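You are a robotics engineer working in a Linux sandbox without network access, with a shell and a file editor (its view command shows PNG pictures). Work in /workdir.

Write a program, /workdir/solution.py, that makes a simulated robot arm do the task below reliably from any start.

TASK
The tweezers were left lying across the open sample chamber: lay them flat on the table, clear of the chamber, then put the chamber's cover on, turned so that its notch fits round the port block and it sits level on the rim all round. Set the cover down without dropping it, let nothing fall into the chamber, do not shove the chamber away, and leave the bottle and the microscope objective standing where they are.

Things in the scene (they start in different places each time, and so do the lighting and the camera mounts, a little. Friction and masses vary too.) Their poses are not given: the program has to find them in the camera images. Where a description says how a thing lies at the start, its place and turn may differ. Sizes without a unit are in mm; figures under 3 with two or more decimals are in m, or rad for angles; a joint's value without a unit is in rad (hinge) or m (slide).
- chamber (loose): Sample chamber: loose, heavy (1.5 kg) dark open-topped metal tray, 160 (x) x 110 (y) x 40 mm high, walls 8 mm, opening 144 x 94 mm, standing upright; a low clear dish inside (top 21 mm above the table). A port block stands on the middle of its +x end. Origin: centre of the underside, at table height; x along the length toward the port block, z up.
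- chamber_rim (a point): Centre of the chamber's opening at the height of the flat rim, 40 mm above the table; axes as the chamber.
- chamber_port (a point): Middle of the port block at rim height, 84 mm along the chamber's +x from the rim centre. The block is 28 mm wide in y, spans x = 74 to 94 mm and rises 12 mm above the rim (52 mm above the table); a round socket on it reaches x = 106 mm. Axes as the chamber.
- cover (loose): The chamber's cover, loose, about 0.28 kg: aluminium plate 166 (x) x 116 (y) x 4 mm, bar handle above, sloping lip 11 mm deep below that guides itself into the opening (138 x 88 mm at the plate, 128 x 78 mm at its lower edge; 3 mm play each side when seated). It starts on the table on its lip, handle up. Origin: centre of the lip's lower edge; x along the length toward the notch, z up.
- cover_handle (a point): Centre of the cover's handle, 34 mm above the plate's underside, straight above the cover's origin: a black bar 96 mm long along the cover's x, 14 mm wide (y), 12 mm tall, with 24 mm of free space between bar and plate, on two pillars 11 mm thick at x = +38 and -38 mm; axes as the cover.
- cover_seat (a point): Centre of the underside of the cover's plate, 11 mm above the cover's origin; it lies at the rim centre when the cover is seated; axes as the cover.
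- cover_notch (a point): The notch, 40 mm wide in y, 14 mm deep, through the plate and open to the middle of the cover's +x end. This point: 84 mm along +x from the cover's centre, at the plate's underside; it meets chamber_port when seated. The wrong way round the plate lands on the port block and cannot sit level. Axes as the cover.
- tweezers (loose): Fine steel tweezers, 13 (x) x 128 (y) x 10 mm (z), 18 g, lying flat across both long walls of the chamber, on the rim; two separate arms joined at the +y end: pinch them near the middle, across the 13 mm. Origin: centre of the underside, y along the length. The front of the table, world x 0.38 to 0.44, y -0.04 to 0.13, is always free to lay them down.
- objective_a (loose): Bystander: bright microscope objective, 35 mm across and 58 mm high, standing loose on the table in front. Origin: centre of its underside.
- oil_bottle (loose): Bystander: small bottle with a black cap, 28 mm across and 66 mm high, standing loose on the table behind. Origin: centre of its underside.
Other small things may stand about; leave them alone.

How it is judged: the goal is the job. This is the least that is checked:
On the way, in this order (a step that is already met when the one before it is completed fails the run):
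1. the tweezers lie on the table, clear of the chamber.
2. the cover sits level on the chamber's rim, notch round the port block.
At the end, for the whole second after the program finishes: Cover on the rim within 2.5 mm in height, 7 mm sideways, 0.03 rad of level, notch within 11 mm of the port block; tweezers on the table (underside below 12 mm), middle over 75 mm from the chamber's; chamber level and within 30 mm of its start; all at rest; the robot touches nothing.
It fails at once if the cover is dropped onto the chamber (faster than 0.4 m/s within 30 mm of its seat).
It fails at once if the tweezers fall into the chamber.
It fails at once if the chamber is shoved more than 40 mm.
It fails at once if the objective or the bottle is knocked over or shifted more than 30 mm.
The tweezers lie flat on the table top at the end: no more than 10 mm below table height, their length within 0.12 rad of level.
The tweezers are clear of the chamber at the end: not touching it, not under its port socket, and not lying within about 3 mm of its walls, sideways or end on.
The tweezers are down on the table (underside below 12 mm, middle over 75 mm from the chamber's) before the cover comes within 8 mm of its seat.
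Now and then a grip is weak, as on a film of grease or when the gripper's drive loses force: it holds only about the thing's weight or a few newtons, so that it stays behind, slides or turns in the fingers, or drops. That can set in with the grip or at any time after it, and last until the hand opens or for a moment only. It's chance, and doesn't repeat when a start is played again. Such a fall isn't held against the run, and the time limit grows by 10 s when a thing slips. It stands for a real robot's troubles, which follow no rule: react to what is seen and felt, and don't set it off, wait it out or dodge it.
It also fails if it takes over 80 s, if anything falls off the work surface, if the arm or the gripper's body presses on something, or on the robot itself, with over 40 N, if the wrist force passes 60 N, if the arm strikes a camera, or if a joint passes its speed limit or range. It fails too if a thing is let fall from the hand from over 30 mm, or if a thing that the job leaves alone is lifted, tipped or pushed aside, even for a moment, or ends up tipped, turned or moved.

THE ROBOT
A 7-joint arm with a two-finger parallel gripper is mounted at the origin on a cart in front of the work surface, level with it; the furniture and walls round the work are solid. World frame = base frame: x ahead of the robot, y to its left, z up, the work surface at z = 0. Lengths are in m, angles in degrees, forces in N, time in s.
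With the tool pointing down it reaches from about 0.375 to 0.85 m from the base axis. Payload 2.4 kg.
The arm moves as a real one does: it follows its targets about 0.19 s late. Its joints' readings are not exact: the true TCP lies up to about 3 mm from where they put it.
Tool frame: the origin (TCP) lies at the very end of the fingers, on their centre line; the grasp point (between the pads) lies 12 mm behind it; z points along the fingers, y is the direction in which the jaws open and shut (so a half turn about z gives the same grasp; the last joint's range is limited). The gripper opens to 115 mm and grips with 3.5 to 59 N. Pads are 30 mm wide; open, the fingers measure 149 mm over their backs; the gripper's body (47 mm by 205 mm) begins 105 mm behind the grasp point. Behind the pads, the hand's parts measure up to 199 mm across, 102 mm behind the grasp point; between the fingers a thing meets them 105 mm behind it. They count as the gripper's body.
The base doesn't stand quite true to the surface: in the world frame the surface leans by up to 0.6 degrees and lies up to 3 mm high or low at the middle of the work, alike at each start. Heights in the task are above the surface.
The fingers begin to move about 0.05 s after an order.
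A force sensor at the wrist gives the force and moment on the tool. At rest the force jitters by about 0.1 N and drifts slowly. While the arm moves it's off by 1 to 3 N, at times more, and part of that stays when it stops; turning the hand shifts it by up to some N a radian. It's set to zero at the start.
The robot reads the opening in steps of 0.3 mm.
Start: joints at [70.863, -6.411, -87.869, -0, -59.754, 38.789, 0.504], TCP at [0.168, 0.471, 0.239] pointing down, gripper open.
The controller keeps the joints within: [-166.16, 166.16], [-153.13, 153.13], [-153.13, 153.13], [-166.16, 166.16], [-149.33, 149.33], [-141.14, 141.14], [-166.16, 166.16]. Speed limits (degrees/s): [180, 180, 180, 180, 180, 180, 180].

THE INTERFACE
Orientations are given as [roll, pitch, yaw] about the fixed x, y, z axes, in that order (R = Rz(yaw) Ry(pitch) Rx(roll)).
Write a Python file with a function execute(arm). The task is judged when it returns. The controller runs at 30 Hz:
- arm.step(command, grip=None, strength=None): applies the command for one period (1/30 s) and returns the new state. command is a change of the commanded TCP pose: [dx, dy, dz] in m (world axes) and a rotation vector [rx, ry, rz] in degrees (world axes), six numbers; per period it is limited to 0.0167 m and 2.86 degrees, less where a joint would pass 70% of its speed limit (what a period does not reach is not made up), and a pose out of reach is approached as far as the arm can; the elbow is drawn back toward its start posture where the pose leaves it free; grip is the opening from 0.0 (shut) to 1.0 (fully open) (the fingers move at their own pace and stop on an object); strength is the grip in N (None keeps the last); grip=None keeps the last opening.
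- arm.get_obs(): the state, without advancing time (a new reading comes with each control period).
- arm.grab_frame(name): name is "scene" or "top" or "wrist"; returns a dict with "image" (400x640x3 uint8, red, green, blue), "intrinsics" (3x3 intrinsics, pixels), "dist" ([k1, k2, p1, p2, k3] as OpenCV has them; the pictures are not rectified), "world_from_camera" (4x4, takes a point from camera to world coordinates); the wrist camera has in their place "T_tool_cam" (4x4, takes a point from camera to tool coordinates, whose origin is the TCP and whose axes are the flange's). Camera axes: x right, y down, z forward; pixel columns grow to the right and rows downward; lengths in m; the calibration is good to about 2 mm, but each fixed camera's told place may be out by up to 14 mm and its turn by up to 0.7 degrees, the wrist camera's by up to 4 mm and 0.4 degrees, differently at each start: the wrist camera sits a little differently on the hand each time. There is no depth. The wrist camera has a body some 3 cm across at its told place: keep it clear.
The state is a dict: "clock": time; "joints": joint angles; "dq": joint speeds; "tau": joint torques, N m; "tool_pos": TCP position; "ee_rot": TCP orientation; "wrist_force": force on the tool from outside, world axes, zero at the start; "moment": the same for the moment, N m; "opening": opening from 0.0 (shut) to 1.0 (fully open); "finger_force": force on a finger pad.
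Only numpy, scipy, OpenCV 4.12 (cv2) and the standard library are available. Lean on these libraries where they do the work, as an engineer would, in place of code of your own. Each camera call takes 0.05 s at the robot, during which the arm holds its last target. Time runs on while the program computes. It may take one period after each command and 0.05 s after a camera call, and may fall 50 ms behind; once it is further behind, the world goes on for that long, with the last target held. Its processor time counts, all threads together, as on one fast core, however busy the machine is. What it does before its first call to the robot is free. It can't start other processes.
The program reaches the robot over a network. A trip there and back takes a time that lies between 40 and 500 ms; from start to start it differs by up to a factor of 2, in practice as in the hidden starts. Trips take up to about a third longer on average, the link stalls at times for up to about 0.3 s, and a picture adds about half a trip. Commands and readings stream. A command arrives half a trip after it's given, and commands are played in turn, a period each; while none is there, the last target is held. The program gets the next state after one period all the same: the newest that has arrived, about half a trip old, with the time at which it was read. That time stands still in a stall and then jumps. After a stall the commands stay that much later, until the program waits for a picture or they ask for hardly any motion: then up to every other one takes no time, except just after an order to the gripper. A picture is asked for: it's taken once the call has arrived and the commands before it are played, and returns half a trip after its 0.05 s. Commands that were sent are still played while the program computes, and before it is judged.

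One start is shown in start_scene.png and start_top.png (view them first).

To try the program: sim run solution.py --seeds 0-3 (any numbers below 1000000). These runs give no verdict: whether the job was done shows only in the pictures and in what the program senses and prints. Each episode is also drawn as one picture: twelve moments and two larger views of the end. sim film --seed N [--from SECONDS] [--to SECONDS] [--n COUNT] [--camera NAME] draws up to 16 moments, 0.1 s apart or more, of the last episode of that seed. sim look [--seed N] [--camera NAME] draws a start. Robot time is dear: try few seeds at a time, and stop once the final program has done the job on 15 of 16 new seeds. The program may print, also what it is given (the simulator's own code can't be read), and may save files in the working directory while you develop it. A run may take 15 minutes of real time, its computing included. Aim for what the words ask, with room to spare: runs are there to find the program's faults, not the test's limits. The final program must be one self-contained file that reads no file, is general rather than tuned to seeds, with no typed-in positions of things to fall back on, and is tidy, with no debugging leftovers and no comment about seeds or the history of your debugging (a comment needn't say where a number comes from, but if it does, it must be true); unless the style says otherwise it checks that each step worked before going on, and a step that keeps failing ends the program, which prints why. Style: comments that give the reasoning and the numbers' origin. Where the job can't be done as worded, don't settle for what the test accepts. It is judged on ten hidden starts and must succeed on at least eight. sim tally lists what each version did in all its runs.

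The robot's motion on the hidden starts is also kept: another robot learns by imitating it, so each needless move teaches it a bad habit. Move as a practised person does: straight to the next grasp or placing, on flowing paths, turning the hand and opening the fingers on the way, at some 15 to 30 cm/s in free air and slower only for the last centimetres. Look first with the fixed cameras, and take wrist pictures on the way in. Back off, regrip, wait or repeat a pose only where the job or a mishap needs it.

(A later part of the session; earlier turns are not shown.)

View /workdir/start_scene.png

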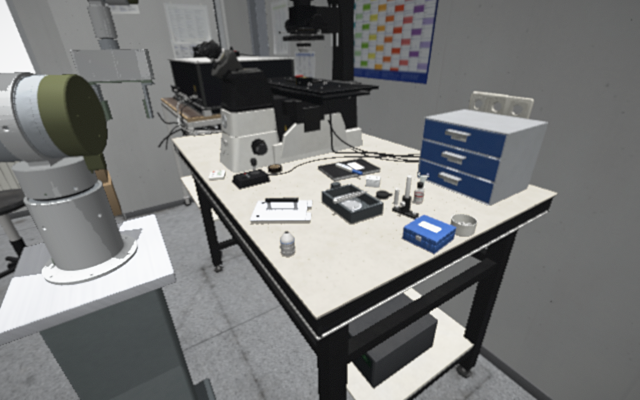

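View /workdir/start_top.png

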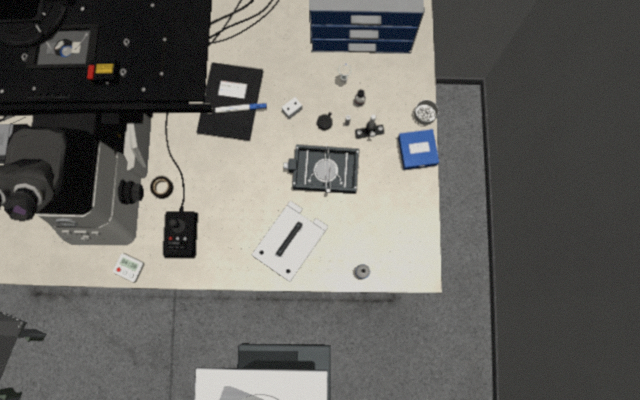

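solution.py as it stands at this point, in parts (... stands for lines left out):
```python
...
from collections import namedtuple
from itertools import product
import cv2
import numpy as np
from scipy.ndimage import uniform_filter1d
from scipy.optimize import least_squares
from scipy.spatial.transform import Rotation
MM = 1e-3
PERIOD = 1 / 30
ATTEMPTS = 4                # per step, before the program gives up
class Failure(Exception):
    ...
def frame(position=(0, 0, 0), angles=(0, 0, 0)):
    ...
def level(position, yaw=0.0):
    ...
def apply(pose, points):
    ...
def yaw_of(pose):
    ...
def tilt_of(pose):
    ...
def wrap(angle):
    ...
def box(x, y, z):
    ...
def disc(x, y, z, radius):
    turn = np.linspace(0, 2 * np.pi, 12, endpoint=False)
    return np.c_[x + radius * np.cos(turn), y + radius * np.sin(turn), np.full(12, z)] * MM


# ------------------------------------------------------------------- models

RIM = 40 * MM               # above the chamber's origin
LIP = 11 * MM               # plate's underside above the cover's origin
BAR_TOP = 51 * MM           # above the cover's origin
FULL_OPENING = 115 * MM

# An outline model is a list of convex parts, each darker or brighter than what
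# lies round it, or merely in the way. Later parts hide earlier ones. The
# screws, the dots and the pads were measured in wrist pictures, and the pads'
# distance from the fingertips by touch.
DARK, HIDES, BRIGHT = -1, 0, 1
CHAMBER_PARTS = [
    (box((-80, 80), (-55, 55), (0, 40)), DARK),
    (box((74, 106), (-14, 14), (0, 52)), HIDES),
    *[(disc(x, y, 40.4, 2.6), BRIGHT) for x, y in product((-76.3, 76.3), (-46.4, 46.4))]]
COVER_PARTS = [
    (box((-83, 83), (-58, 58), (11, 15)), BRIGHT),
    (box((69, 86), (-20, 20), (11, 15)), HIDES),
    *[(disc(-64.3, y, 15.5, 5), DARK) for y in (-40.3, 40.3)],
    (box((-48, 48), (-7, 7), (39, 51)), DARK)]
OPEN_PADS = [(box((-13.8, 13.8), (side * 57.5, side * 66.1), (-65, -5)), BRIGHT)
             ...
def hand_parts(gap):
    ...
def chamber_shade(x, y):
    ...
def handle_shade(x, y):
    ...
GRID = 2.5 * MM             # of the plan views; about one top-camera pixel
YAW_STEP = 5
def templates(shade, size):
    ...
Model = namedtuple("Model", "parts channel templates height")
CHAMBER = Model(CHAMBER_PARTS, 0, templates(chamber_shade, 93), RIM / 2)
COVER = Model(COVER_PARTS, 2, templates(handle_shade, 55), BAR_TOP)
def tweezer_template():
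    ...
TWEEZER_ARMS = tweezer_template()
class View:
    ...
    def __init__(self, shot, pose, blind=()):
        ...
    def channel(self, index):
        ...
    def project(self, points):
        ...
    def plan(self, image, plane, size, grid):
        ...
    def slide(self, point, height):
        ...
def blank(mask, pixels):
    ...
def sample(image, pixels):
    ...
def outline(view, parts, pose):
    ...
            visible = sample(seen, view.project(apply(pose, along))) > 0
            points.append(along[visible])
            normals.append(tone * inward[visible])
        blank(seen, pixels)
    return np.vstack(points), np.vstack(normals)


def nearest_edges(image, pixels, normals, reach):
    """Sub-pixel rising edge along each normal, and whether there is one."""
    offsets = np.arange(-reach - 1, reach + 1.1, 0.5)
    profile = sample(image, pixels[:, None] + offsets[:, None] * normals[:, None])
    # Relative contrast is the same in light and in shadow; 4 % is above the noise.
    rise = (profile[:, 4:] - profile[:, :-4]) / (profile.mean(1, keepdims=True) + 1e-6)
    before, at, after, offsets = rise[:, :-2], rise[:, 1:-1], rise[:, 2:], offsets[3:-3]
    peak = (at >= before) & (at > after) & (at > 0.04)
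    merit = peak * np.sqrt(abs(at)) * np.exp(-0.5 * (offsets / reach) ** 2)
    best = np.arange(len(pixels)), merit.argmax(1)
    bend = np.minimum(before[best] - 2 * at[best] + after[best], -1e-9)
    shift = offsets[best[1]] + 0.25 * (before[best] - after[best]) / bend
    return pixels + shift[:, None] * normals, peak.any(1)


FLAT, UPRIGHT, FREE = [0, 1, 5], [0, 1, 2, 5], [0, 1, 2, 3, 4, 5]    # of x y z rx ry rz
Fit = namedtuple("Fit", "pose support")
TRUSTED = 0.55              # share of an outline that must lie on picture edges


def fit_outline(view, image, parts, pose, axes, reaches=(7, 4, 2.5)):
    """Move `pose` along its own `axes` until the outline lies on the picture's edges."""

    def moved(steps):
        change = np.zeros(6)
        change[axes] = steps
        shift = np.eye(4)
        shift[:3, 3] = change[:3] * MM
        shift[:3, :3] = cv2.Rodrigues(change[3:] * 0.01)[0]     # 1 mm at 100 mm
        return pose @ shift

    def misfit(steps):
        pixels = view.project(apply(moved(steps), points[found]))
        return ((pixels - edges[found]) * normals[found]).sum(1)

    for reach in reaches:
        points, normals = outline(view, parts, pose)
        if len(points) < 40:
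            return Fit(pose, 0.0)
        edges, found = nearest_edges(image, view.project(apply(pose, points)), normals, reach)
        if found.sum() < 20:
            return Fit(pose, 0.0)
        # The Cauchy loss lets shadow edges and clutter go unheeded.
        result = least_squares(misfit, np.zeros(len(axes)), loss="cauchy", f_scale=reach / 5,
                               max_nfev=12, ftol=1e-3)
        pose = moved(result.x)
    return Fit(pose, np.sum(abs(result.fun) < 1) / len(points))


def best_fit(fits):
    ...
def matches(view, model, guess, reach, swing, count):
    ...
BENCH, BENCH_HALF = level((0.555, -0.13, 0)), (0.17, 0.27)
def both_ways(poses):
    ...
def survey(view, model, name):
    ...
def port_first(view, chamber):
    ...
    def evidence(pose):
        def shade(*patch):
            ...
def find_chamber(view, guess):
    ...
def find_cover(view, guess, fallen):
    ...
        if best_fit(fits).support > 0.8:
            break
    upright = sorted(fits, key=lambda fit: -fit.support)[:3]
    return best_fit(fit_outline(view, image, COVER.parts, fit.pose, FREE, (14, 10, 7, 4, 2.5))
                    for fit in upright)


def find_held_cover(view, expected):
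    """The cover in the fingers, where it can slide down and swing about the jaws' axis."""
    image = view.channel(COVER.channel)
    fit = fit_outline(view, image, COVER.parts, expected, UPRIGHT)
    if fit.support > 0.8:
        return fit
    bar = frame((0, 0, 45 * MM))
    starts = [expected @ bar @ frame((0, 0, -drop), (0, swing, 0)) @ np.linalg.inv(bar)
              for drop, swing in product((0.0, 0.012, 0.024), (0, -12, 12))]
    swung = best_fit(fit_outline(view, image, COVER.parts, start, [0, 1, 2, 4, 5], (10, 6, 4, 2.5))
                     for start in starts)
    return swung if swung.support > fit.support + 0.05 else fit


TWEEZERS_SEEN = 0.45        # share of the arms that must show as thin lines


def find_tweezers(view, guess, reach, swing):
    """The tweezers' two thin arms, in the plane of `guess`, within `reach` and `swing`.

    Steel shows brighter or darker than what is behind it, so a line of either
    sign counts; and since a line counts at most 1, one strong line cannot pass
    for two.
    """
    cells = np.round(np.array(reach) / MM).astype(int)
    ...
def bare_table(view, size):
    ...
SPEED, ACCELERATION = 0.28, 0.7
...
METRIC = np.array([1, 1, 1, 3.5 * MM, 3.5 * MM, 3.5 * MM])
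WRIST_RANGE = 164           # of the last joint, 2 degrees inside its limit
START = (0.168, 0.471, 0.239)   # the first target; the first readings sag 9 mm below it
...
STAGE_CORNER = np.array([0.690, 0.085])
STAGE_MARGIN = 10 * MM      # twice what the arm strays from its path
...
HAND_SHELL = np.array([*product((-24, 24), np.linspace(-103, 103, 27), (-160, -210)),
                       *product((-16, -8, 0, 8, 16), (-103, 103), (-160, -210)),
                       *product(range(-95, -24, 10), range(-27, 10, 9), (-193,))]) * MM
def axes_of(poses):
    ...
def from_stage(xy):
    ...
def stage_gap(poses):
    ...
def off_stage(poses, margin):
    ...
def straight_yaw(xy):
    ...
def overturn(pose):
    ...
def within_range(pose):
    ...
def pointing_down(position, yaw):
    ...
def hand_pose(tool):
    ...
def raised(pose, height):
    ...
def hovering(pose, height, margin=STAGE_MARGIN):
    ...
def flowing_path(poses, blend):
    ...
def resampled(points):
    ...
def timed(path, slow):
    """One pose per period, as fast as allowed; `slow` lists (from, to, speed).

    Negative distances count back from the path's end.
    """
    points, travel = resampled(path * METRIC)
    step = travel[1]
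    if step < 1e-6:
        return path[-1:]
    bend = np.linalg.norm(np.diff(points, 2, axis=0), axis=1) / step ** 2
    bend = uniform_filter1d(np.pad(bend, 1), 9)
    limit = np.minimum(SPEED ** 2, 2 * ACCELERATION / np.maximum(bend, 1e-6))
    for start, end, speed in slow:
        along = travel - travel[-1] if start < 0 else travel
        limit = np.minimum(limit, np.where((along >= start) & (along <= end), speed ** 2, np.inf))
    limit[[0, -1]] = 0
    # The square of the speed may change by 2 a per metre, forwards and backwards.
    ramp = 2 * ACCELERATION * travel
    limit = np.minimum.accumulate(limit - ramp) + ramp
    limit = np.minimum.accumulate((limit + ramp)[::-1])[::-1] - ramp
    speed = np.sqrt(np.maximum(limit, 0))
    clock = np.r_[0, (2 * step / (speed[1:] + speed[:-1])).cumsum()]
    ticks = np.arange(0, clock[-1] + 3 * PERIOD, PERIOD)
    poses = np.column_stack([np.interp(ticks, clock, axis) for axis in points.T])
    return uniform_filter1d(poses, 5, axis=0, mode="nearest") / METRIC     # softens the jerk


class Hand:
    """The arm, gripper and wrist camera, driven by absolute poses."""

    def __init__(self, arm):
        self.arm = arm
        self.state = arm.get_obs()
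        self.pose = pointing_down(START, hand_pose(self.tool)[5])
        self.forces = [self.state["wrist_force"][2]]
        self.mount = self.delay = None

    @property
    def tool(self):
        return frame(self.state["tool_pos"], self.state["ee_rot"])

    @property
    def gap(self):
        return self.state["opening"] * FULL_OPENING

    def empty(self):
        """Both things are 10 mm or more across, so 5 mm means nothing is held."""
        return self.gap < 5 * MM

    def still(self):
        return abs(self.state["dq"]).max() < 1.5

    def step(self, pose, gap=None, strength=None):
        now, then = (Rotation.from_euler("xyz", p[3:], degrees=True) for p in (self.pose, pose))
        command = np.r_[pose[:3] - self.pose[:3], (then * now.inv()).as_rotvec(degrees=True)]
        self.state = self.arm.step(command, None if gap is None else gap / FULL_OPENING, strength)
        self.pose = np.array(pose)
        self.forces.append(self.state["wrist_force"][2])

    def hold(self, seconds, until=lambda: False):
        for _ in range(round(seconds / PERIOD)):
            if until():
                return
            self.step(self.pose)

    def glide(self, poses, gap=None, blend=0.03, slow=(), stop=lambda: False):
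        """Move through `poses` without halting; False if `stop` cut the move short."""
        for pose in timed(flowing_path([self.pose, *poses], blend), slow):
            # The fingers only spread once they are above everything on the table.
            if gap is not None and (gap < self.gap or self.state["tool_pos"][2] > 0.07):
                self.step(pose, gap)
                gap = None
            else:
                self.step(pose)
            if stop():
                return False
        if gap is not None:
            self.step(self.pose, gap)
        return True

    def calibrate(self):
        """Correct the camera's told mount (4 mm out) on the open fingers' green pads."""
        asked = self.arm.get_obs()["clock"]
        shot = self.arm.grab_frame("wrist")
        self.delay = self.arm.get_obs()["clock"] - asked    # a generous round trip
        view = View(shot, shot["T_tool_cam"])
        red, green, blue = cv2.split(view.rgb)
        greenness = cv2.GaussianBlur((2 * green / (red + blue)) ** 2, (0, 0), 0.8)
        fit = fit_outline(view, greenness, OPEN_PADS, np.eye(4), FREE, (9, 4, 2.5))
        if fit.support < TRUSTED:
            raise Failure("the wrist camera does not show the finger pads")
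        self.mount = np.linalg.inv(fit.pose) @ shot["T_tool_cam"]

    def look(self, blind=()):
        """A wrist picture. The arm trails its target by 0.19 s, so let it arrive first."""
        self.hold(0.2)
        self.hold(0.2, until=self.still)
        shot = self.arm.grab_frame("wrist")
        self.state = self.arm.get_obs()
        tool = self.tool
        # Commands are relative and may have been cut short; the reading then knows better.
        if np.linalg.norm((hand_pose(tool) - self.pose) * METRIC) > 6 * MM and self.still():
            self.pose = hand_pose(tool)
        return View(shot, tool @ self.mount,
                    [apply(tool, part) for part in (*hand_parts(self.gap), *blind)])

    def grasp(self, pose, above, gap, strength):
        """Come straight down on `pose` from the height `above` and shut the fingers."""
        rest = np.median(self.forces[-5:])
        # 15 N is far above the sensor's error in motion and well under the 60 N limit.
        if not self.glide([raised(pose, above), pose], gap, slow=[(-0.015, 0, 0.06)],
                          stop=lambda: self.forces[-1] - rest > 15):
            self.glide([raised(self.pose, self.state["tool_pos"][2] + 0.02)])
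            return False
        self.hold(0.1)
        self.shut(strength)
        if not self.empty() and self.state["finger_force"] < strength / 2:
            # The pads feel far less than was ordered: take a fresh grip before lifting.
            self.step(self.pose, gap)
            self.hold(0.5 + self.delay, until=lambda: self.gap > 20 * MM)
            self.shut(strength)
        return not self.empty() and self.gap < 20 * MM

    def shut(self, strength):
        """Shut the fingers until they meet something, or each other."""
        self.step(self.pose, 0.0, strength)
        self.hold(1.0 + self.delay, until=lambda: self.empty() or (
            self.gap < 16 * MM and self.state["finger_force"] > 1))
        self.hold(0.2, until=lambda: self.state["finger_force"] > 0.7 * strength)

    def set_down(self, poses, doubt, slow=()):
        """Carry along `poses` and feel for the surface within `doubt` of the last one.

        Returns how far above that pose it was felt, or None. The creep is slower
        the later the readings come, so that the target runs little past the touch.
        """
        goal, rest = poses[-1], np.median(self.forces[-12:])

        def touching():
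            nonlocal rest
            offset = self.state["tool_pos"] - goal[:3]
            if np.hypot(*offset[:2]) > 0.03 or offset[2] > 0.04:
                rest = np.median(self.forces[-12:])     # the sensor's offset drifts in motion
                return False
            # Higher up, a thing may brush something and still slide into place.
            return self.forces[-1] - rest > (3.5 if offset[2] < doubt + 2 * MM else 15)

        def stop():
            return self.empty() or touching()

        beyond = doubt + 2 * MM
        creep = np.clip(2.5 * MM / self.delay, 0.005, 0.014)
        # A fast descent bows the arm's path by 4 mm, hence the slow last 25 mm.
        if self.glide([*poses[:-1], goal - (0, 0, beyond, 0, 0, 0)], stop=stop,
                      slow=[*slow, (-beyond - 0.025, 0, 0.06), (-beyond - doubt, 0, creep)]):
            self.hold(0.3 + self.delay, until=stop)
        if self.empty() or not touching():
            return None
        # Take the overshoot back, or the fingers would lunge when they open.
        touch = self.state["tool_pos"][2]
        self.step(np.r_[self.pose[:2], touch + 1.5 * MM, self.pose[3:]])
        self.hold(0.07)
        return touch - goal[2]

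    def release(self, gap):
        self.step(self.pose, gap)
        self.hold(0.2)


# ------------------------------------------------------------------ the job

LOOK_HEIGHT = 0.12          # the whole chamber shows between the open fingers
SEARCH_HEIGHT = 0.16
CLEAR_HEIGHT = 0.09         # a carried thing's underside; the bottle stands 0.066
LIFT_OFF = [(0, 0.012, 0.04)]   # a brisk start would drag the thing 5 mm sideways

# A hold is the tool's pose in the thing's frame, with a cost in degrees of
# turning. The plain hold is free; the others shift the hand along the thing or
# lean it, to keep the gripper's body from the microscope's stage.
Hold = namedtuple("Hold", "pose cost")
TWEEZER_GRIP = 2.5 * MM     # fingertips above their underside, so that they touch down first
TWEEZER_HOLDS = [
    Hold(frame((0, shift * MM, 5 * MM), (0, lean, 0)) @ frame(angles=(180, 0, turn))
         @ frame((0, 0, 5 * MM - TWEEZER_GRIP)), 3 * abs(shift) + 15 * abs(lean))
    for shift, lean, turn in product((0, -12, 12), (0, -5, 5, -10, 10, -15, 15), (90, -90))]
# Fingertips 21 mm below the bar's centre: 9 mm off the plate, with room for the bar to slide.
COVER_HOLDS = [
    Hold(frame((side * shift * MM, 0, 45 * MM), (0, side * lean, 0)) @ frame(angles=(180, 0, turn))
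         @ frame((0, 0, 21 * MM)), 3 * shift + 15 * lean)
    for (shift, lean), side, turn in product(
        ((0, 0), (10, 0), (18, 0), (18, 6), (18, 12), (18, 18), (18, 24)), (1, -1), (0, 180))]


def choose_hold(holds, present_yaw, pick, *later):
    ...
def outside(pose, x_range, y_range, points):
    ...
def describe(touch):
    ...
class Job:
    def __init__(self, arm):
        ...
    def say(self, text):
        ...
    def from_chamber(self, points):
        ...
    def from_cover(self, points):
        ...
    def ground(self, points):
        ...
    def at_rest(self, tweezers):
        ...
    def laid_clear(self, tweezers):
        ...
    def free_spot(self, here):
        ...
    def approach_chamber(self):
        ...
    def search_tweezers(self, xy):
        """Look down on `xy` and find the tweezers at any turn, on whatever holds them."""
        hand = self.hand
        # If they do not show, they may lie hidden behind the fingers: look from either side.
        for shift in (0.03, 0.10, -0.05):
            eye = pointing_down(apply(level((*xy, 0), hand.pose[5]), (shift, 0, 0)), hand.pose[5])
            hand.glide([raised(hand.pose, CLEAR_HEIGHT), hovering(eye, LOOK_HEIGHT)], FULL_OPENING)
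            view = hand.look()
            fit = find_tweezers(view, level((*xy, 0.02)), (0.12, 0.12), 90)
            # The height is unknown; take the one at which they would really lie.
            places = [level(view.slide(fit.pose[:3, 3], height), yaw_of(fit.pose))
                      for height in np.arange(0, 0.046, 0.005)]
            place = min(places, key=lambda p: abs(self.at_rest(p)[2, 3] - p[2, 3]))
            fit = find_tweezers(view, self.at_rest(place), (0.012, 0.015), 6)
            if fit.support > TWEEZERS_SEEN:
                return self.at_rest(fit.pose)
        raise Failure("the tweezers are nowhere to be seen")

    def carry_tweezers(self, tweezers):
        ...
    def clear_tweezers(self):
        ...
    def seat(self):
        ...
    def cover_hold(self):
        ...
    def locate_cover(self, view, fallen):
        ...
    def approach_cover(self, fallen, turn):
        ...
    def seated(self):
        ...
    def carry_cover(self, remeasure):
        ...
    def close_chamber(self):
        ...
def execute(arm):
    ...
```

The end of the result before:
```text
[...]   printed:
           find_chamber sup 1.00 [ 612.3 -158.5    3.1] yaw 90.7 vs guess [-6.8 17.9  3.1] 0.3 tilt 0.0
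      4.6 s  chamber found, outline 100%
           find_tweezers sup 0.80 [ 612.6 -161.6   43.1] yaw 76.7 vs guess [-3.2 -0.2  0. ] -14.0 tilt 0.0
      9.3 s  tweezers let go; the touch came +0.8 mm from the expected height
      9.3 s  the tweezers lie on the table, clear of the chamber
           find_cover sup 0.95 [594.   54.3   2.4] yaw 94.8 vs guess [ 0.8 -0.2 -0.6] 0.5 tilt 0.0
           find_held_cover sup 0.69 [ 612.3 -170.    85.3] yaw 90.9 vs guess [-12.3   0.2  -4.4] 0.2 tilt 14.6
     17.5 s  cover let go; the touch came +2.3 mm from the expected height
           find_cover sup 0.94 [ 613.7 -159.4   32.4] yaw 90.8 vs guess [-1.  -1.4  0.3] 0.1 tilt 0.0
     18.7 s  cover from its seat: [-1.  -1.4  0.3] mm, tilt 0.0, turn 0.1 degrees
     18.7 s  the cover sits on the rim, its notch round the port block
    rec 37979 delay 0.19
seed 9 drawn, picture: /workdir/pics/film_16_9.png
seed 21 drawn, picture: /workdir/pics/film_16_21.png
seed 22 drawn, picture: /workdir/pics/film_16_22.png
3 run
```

```bash
cd /workdir; cat > t11.py <<'E'
import pickle,time,sys,numpy as np,cv2
from solution import *
np.set_printoptions(precision=2,suppress=True,linewidth=200)
def load(k):
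    P,L=pickle.load(open(f'data/r_{k}.pkl','rb'))
    class A:
        def get_obs(_): return P[1][2]
        def grab_frame(_,n): return P[n=='wrist'][1]
    j=Job(A())
    def V(i):
        _,f,o,_=P[i];T=frame(o['tool_pos'],o['ee_rot']);return View(f,T@j.hand.mount,[apply(T,p) for p in hand_parts(o['opening']*.115)]),T
    return P,L,j,V
def draw(v,parts,pose,k=2):
    im=cv2.resize((255*((v.rgb-15)/255.)**.7).astype(np.uint8),None,fx=k,fy=k,interpolation=cv2.INTER_CUBIC)
    Pt,N=outline(v,parts,pose);uv=v.project(apply(pose,Pt));e,ok=nearest_edges(v.channel(2),uv,N,2.5);ok&=np.hypot(*(e-uv).T)<1
    for p,o in zip(uv,ok): cv2.circle(im,tuple(((p+.5)*k-.5).round().astype(int).tolist()),2,(0,255,0) if o else (255,0,0),-1)
    return im
if __name__=='__main__':
  ims=[]
  for k in (37628,36350,37979,38812,34862,35796):
    P,L,j,V=load(k); v,T=V(-2); best=None
    ch=find_chamber(V(2)[0],j.chamber).pose
    h=[h.pose for h in COVER_HOLDS if abs(wrap(yaw_of(T@np.linalg.inv(h.pose))-yaw_of(ch)))<30 and tilt_of(T@np.linalg.inv(h.pose))<3]
    h=min(h,key=lambda h:np.linalg.norm((T@np.linalg.inv(h))[:2,3]-ch[:2,3]))
    f=find_held_cover(v,T@np.linalg.inv(h)); print(k,f.support,tilt_of(f.pose)); ims.append(draw(v,COVER.parts,f.pose)[100:700,310:950])
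  cv2.imwrite('m.png',np.vstack([np.hstack(ims[:3]),np.hstack(ims[3:])])[...,::-1])
  P,L=pickle.load(open('data/r_37979.pkl','rb'))
  for c,g,o in L[::3]:
    if 12<o['clock']<18: print(round(o['clock'],1),o['tool_pos']*1e3,o['ee_rot'].round(),o['wrist_force'].round(1),round(o['finger_force'],1))
E
python3 t11.py
```

View /workdir/m.png

```text
37628 0.5742574257425742 0.08455411377455321
36350 0.7151898734177216 0.02354337750240753
37979 0.6907894736842105 14.539799490118991
38812 0.6900584795321637 0.2473582657144251
34862 0.872093023255814 0.06023144856668994
35796 0.4755244755244755 0.08508146068408576
12.0 [595.96  36.77  89.6 ] [180.   0.  95.] [-2.7 -1.7  0.4] 0.0
12.1 [594.67  36.69  73.15] [-180.   -0.   95.] [-3.7  1.9 -3.5] 0.0
12.2 [593.59  36.65  51.88] [-180.   -0.   95.] [-2.8 -1.2 -1.7] 0.0
12.3 [594.07  36.65  43.62] [-180.   -0.   95.] [-2.8  0.4 -1.3] 0.0
12.4 [596.    36.78  40.29] [180.  -0.  95.] [-3.4  0.3  0.2] 0.0
12.6 [597.06  36.83  35.57] [180.  -0.  95.] [-2.8 -0.4 -0.2] 0.0
12.7 [595.41  36.74  29.85] [-180.   -0.   95.] [-3.   0.1 -0.9] 0.0
12.8 [595.12  36.72  27.05] [-180.   -0.   95.] [-3.2 -0.4 -1.4] 0.0
12.8 [595.7   36.75  26.65] [180.  -0.  95.] [-3.2 -0.2 -0.9] 0.0
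12.9 [595.97  36.77  26.55] [180.  -0.  95.] [-3.2 -0.4 -0.4] 0.0
13.0 [596.01  36.77  26.42] [180.  -0.  95.] [-3.1 -0.2 -0.6] 0.0
13.1 [595.87  36.74  26.4 ] [180.  -0.  95.] [-3.6 -0.3  0.5] 40.0
13.2 [595.88  36.74  26.37] [180.  -0.  95.] [-3.7 -0.7  1.4] 40.0
13.3 [595.88  36.75  26.35] [180.  -0.  95.] [-4.  -0.4  1.4] 40.0
13.4 [595.88  36.75  26.35] [180.  -0.  95.] [-4.  -0.4  1.4] 40.0
13.5 [595.86  36.74  26.36] [180.  -0.  95.] [-2.8 -0.2  0.7] 40.0
13.6 [593.89  36.64  26.59] [-180.   -0.   95.] [-1.8  0.6 -4.3] 40.0
13.8 [591.54  36.51  33.62] [-180.   -0.   95.] [-3.   0.5 -5. ] 40.0
13.8 [595.03  36.7   43.47] [-180.   -0.   95.] [-2.3 -0.1 -3.7] 40.0
13.9 [595.4   36.58  52.49] [-180.   -0.   95.] [-2.6 -0.6 -4.7] 40.0
14.1 [593.3   36.13  68.7 ] [-180.   -0.   95.] [-3.7  0.8 -4.3] 40.0
14.1 [596.06  35.36  84.26] [180.  -0.  95.] [-3.2  1.3 -2.3] 40.0
14.2 [599.51  27.05 105.19] [180.  -0.  95.] [-4.1  1.5 -2.5] 40.0
14.3 [599.45  14.06 110.72] [180.  -0.  94.] [-3.   1.3 -1.9] 40.0
14.4 [599.19  -8.15 113.19] [180.  -0.  94.] [-2.5  0.6 -3.9] 40.0
14.5 [602.5 -36.2 117. ] [180.   0.  93.] [ 0.9  1.8 -3.6] 40.0
14.7 [602.19 -65.6  116.57] [-180.   -0.   93.] [-3.3  0.  -2.9] 40.0
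14.8 [604.48 -93.19 116.43] [-180.   -0.   92.] [-2.7 -0.7 -4.4] 40.0
14.8 [ 606.67 -119.96  116.49] [180.   0.  92.] [-2.  -1.3 -1.4] 40.0
15.0 [ 608.14 -144.64  116.14] [-180.    0.   91.] [-2.  -0.1 -4.4] 40.0
15.0 [ 609.36 -158.95  115.84] [-180.    0.   91.] [-2.4  0.7 -3.8] 40.0
15.1 [ 611.03 -169.48  114.91] [180.   0.  91.] [-1.8 -0.9 -2.8] 40.0
15.2 [ 611.39 -173.88  113.95] [-180.   -0.   91.] [-3.1 -0.5 -4.2] 40.0
15.8 [ 612.55 -176.21  113.56] [-180.   -0.   91.] [-2.9  0.1 -3.8] 40.0
15.9 [ 612.54 -176.35  113.54] [-180.   -0.   91.] [-2.9  0.2 -3.7] 40.0
16.0 [ 612.55 -176.59  113.51] [-180.   -0.   91.] [-3.   0.7 -3.7] 40.0
16.1 [ 612.76 -176.48  113.21] [180.  -0.  91.] [-3.5  0.6 -3.4] 40.0
16.2 [ 613.42 -174.69  110.75] [180.  -2.  91.] [-3.5  1.2 -3.7] 40.0
16.3 [ 613.27 -174.48  106.19] [180.  -4.  91.] [-2.4  0.4 -2.6] 40.0
16.4 [ 612.74 -174.33   96.87] [-180.   -8.   91.] [-1.4  1.9 -3.2] 40.0
16.5 [ 611.76 -175.1    87.27] [-180.  -11.   90.] [-3.5 -0.9 -4.5] 40.0
16.6 [ 611.3  -174.53   79.71] [-180.  -13.   90.] [-2.8 -0.3 -4.7] 40.0
16.7 [ 612.09 -173.43   74.99] [-180.  -14.   90.] [-2.8 -0.1 -4.5] 40.0
16.8 [ 612.61 -171.9    70.4 ] [-180.  -14.   91.] [-3.6 -0.5 -3.5] 40.0
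16.9 [ 613.88 -171.6    67.23] [180. -14.  91.] [-3.  -0.5 -3.6] 40.0
17.0 [ 614.9  -171.79   63.59] [180. -14.  91.] [-3.  -1.1 -4.5] 40.0
17.1 [ 613.61 -170.97   60.62] [180. -15.  91.] [-3.  -0.6 -0.4] 40.0
17.2 [ 613.82 -171.15   59.7 ] [180. -15.  91.] [-4.3 -1.4  4.2] 40.0
17.3 [ 613.88 -171.4    58.69] [180. -15.  91.] [-3.9 -0.4  6.1] 40.0
17.4 [ 613.88 -171.39   58.67] [180. -15.  91.] [-4.7 -1.5 10.3] 40.0
17.5 [ 613.58 -171.07   56.89] [180. -15.  91.] [-2.7  0.5 -0.2] 0.0
17.6 [ 613.85 -171.66   57.35] [180. -15.  91.] [-2.1 -1.4 -0.7] 0.0
17.7 [ 613.13 -170.98   57.38] [180. -15.  91.] [-2.3 -0.8 -0.8] 0.0
17.8 [ 610.76 -170.06   57.69] [-180.  -15.   90.] [-3.4 -0.5 -0.8] 0.0
17.9 [ 611.25 -169.96   62.82] [-180.  -15.   90.] [-3.   0.  -1.8] 0.0
18.0 [ 611.73 -170.12   74.56] [-180.  -15.   90.] [-2.2 -0.2 -1.7] 0.0
```

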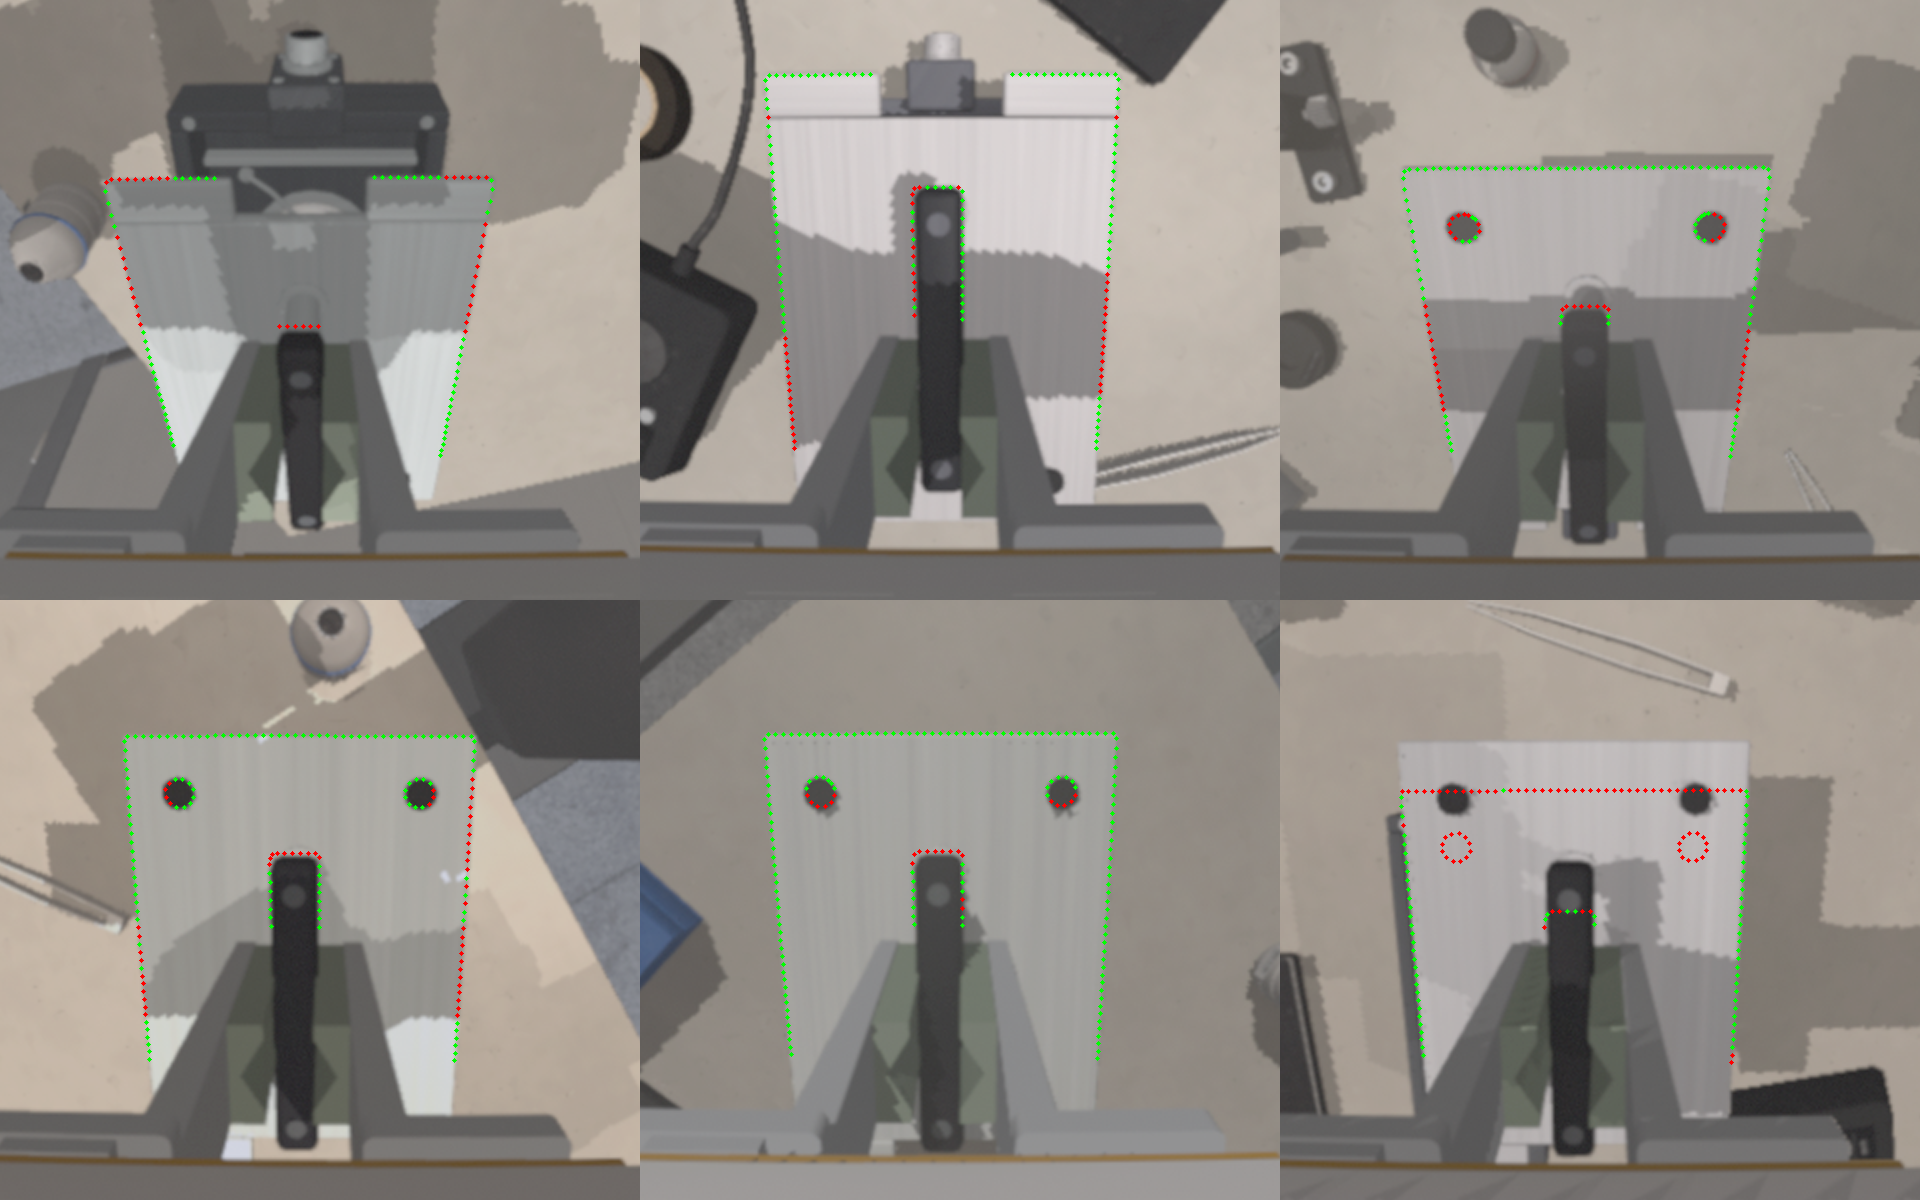

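```bash
cd /workdir; python3 - <<'E'
s=open('solution.py').read()
def rep(a,b):
    global s
    assert s.count(a)==1,a
    s=s.replace(a,b)
def between(a,b,new):
    global s
    i=s.index(a);j=s.index(b,i); s=s[:i]+new+s[j:]
rep("(box((-48, 48), (-7, 7), (39, 51)), DARK)]","(box((-47.3, 47.3), (-6.8, 6.8), (39.5, 50.5)), DARK)]     # less its rounded edges")
rep("def nearest_edges(image, pixels, normals, reach):\n    \"\"\"Sub-pixel rising edge along each normal, and whether there is one.","def nearest_edges(image, pixels, normals, reach, signed):\n    \"\"\"Sub-pixel edge along each normal (rising, if `signed`), and whether there is one.")
rep("    before, at, after, offsets =","    rise = rise if signed else abs(rise)\n    before, at, after, offsets =")
rep("reaches=(7, 4, 2.5)):","reaches=(7, 4, 2.5), signed=True):")
rep("        edges, found = nearest_edges(image, view.project(apply(pose, points)), normals, reach)","        pixels = view.project(apply(pose, points))\n        edges, found = nearest_edges(image, pixels, normals, reach, signed)")
rep("""        pixels = view.project(apply(moved(steps), points[found]))
        return ((pixels - edges[found]) * normals[found]).sum(1)""","""        projected = view.project(apply(moved(steps), points[found]))
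        return ((projected - edges[found]) * normals[found]).sum(1)""")
between("def find_held_cover","TWEEZERS_SEEN",'''def find_held_cover(view, expected):
    """The cover in the fingers, where it can slide down and swing about the jaws' axis.

    In the hand's shadow the plate may be darker than the table far below it, so
    edges of either sign count.
    """
    image = view.channel(COVER.channel)
    fit = fit_outline(view, image, COVER.parts, expected, UPRIGHT, signed=False)
    if fit.support > 0.8:
        return fit
    bar = frame((0, 0, BAR))
    starts = [expected @ bar @ frame((0, 0, -drop), (0, swing, 0)) @ np.linalg.inv(bar)
              for drop, swing in product((0.0, 0.012, 0.024), (0, -10, 10, -22, 22))]
    rough = best_fit(fit_outline(view, image, COVER.parts, start, SWUNG, (12, 7, 4), False)
                     for start in starts)
    swung = fit_outline(view, image, COVER.parts, rough.pose, SWUNG, signed=False)
    return swung if swung.support > fit.support + 0.05 else fit


''')
rep("FLAT, UPRIGHT, FREE = [0, 1, 5], [0, 1, 2, 5], [0, 1, 2, 3, 4, 5]    # of x y z rx ry rz","# Which of x, y, z, roll, pitch and yaw a fit may change.\nFLAT, UPRIGHT, SWUNG, FREE = [0, 1, 5], [0, 1, 2, 5], [0, 1, 2, 4, 5], [0, 1, 2, 3, 4, 5]")
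rep("BAR_TOP = 51 * MM           # above the cover's origin","BAR, BAR_TOP = 45 * MM, 51 * MM     # the handle's centre and top above the cover's origin")
rep("shift * MM, 0, 45 * MM)","shift * MM, 0, BAR)")
rep("LIFT_OFF = [(0, 0.012, 0.04)]   # a brisk start would drag the thing 5 mm sideways","LIFT_OFF = [(0, 0.012, 0.06)]   # gently, until the thing is off its support")
open('solution.py','w').write(s)
E
sed -i 's/N,2.5)/N,2.5,False)/; /^  P,L=pickle/,$d' t11.py; python3 t11.py
cat > t12.py <<'E'
from t11 import *
import glob
ims=[]
for fn in sorted(glob.glob('data/r_*.pkl')):
    k=fn[7:-4];P,L,j,V=load(k)
    rel=[o for c,g,o in L if g and abs(g-30/115)<.003]
    if not rel: continue
    o=rel[-1]; true=level((*o['tool_pos'][:2],.002),o['ee_rot'][2]+90)
    for i in range(3,len(P)):
        v,T=V(i); uv=v.project(apply(true,np.outer(np.linspace(-.06,.06,9),(0,1,0)))); vis=sample(v.seen,uv).mean()
        if vis<.8 or P[i][2]['clock']<o['clock'] or np.linalg.norm(v.eye[:2]-true[:2,3])>.15: continue
        j.chamber=find_chamber(V(2)[0],j.chamber).pose
        g=level((*(true[:2,3]+(.03,.02)),.02));f=find_tweezers(v,g,(.12,.12),90);f2=find_tweezers(v,true,(.012,.015),6)
        e=np.linalg.inv(true)@level(v.slide(f.pose[:3,3],.002),yaw_of(f.pose))
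        print(k,i,'wide %.2f'%f.support,e[:2,3]*1e3,round(yaw_of(e)),'local %.2f'%f2.support,(np.linalg.inv(true)@f2.pose)[:2,3]*1e3)
        ims.append((255*(v.plan(v.rgb,true@level((0,0,.007)),(160,700),.00025)/270)**.8).astype(np.uint8))
cv2.imwrite('m.png',np.hstack(ims)[...,::-1])
E
python3 t12.py
```

View /workdir/m.png

```text
37628 0.89 0.08455411377455321
36350 0.8987341772151899 0.02354337750240753
37979 0.8051948051948052 13.600790038159909
38812 0.9588235294117647 0.2473582657144251
34862 0.888235294117647 0.06023144856668994
35796 0.5172413793103449 0.08508146068408576
34862 4 wide 0.86 [-2.01 -2.  ] 178 local 0.87 [-2.07 -1.93]
35796 4 wide 0.84 [-1.94  0.06] -180 local 0.82 [-1. -7.]
35796 5 wide 0.82 [-0.84  0.01] -180 local 0.85 [-0. -5.]
37979 3 wide 0.83 [-0.7  -3.29] -180 local 0.91 [-1. -0.]
38711 4 wide 0.83 [ 0.   -1.38] 1 local 0.81 [ 0.17 -5.  ]
38812 4 wide 0.88 [-2.07  7.6 ] -2 local 0.92 [-1.79  6.07]
40322 3 wide 0.77 [-2.38  5.89] -1 local 0.85 [-2.  5.]
```

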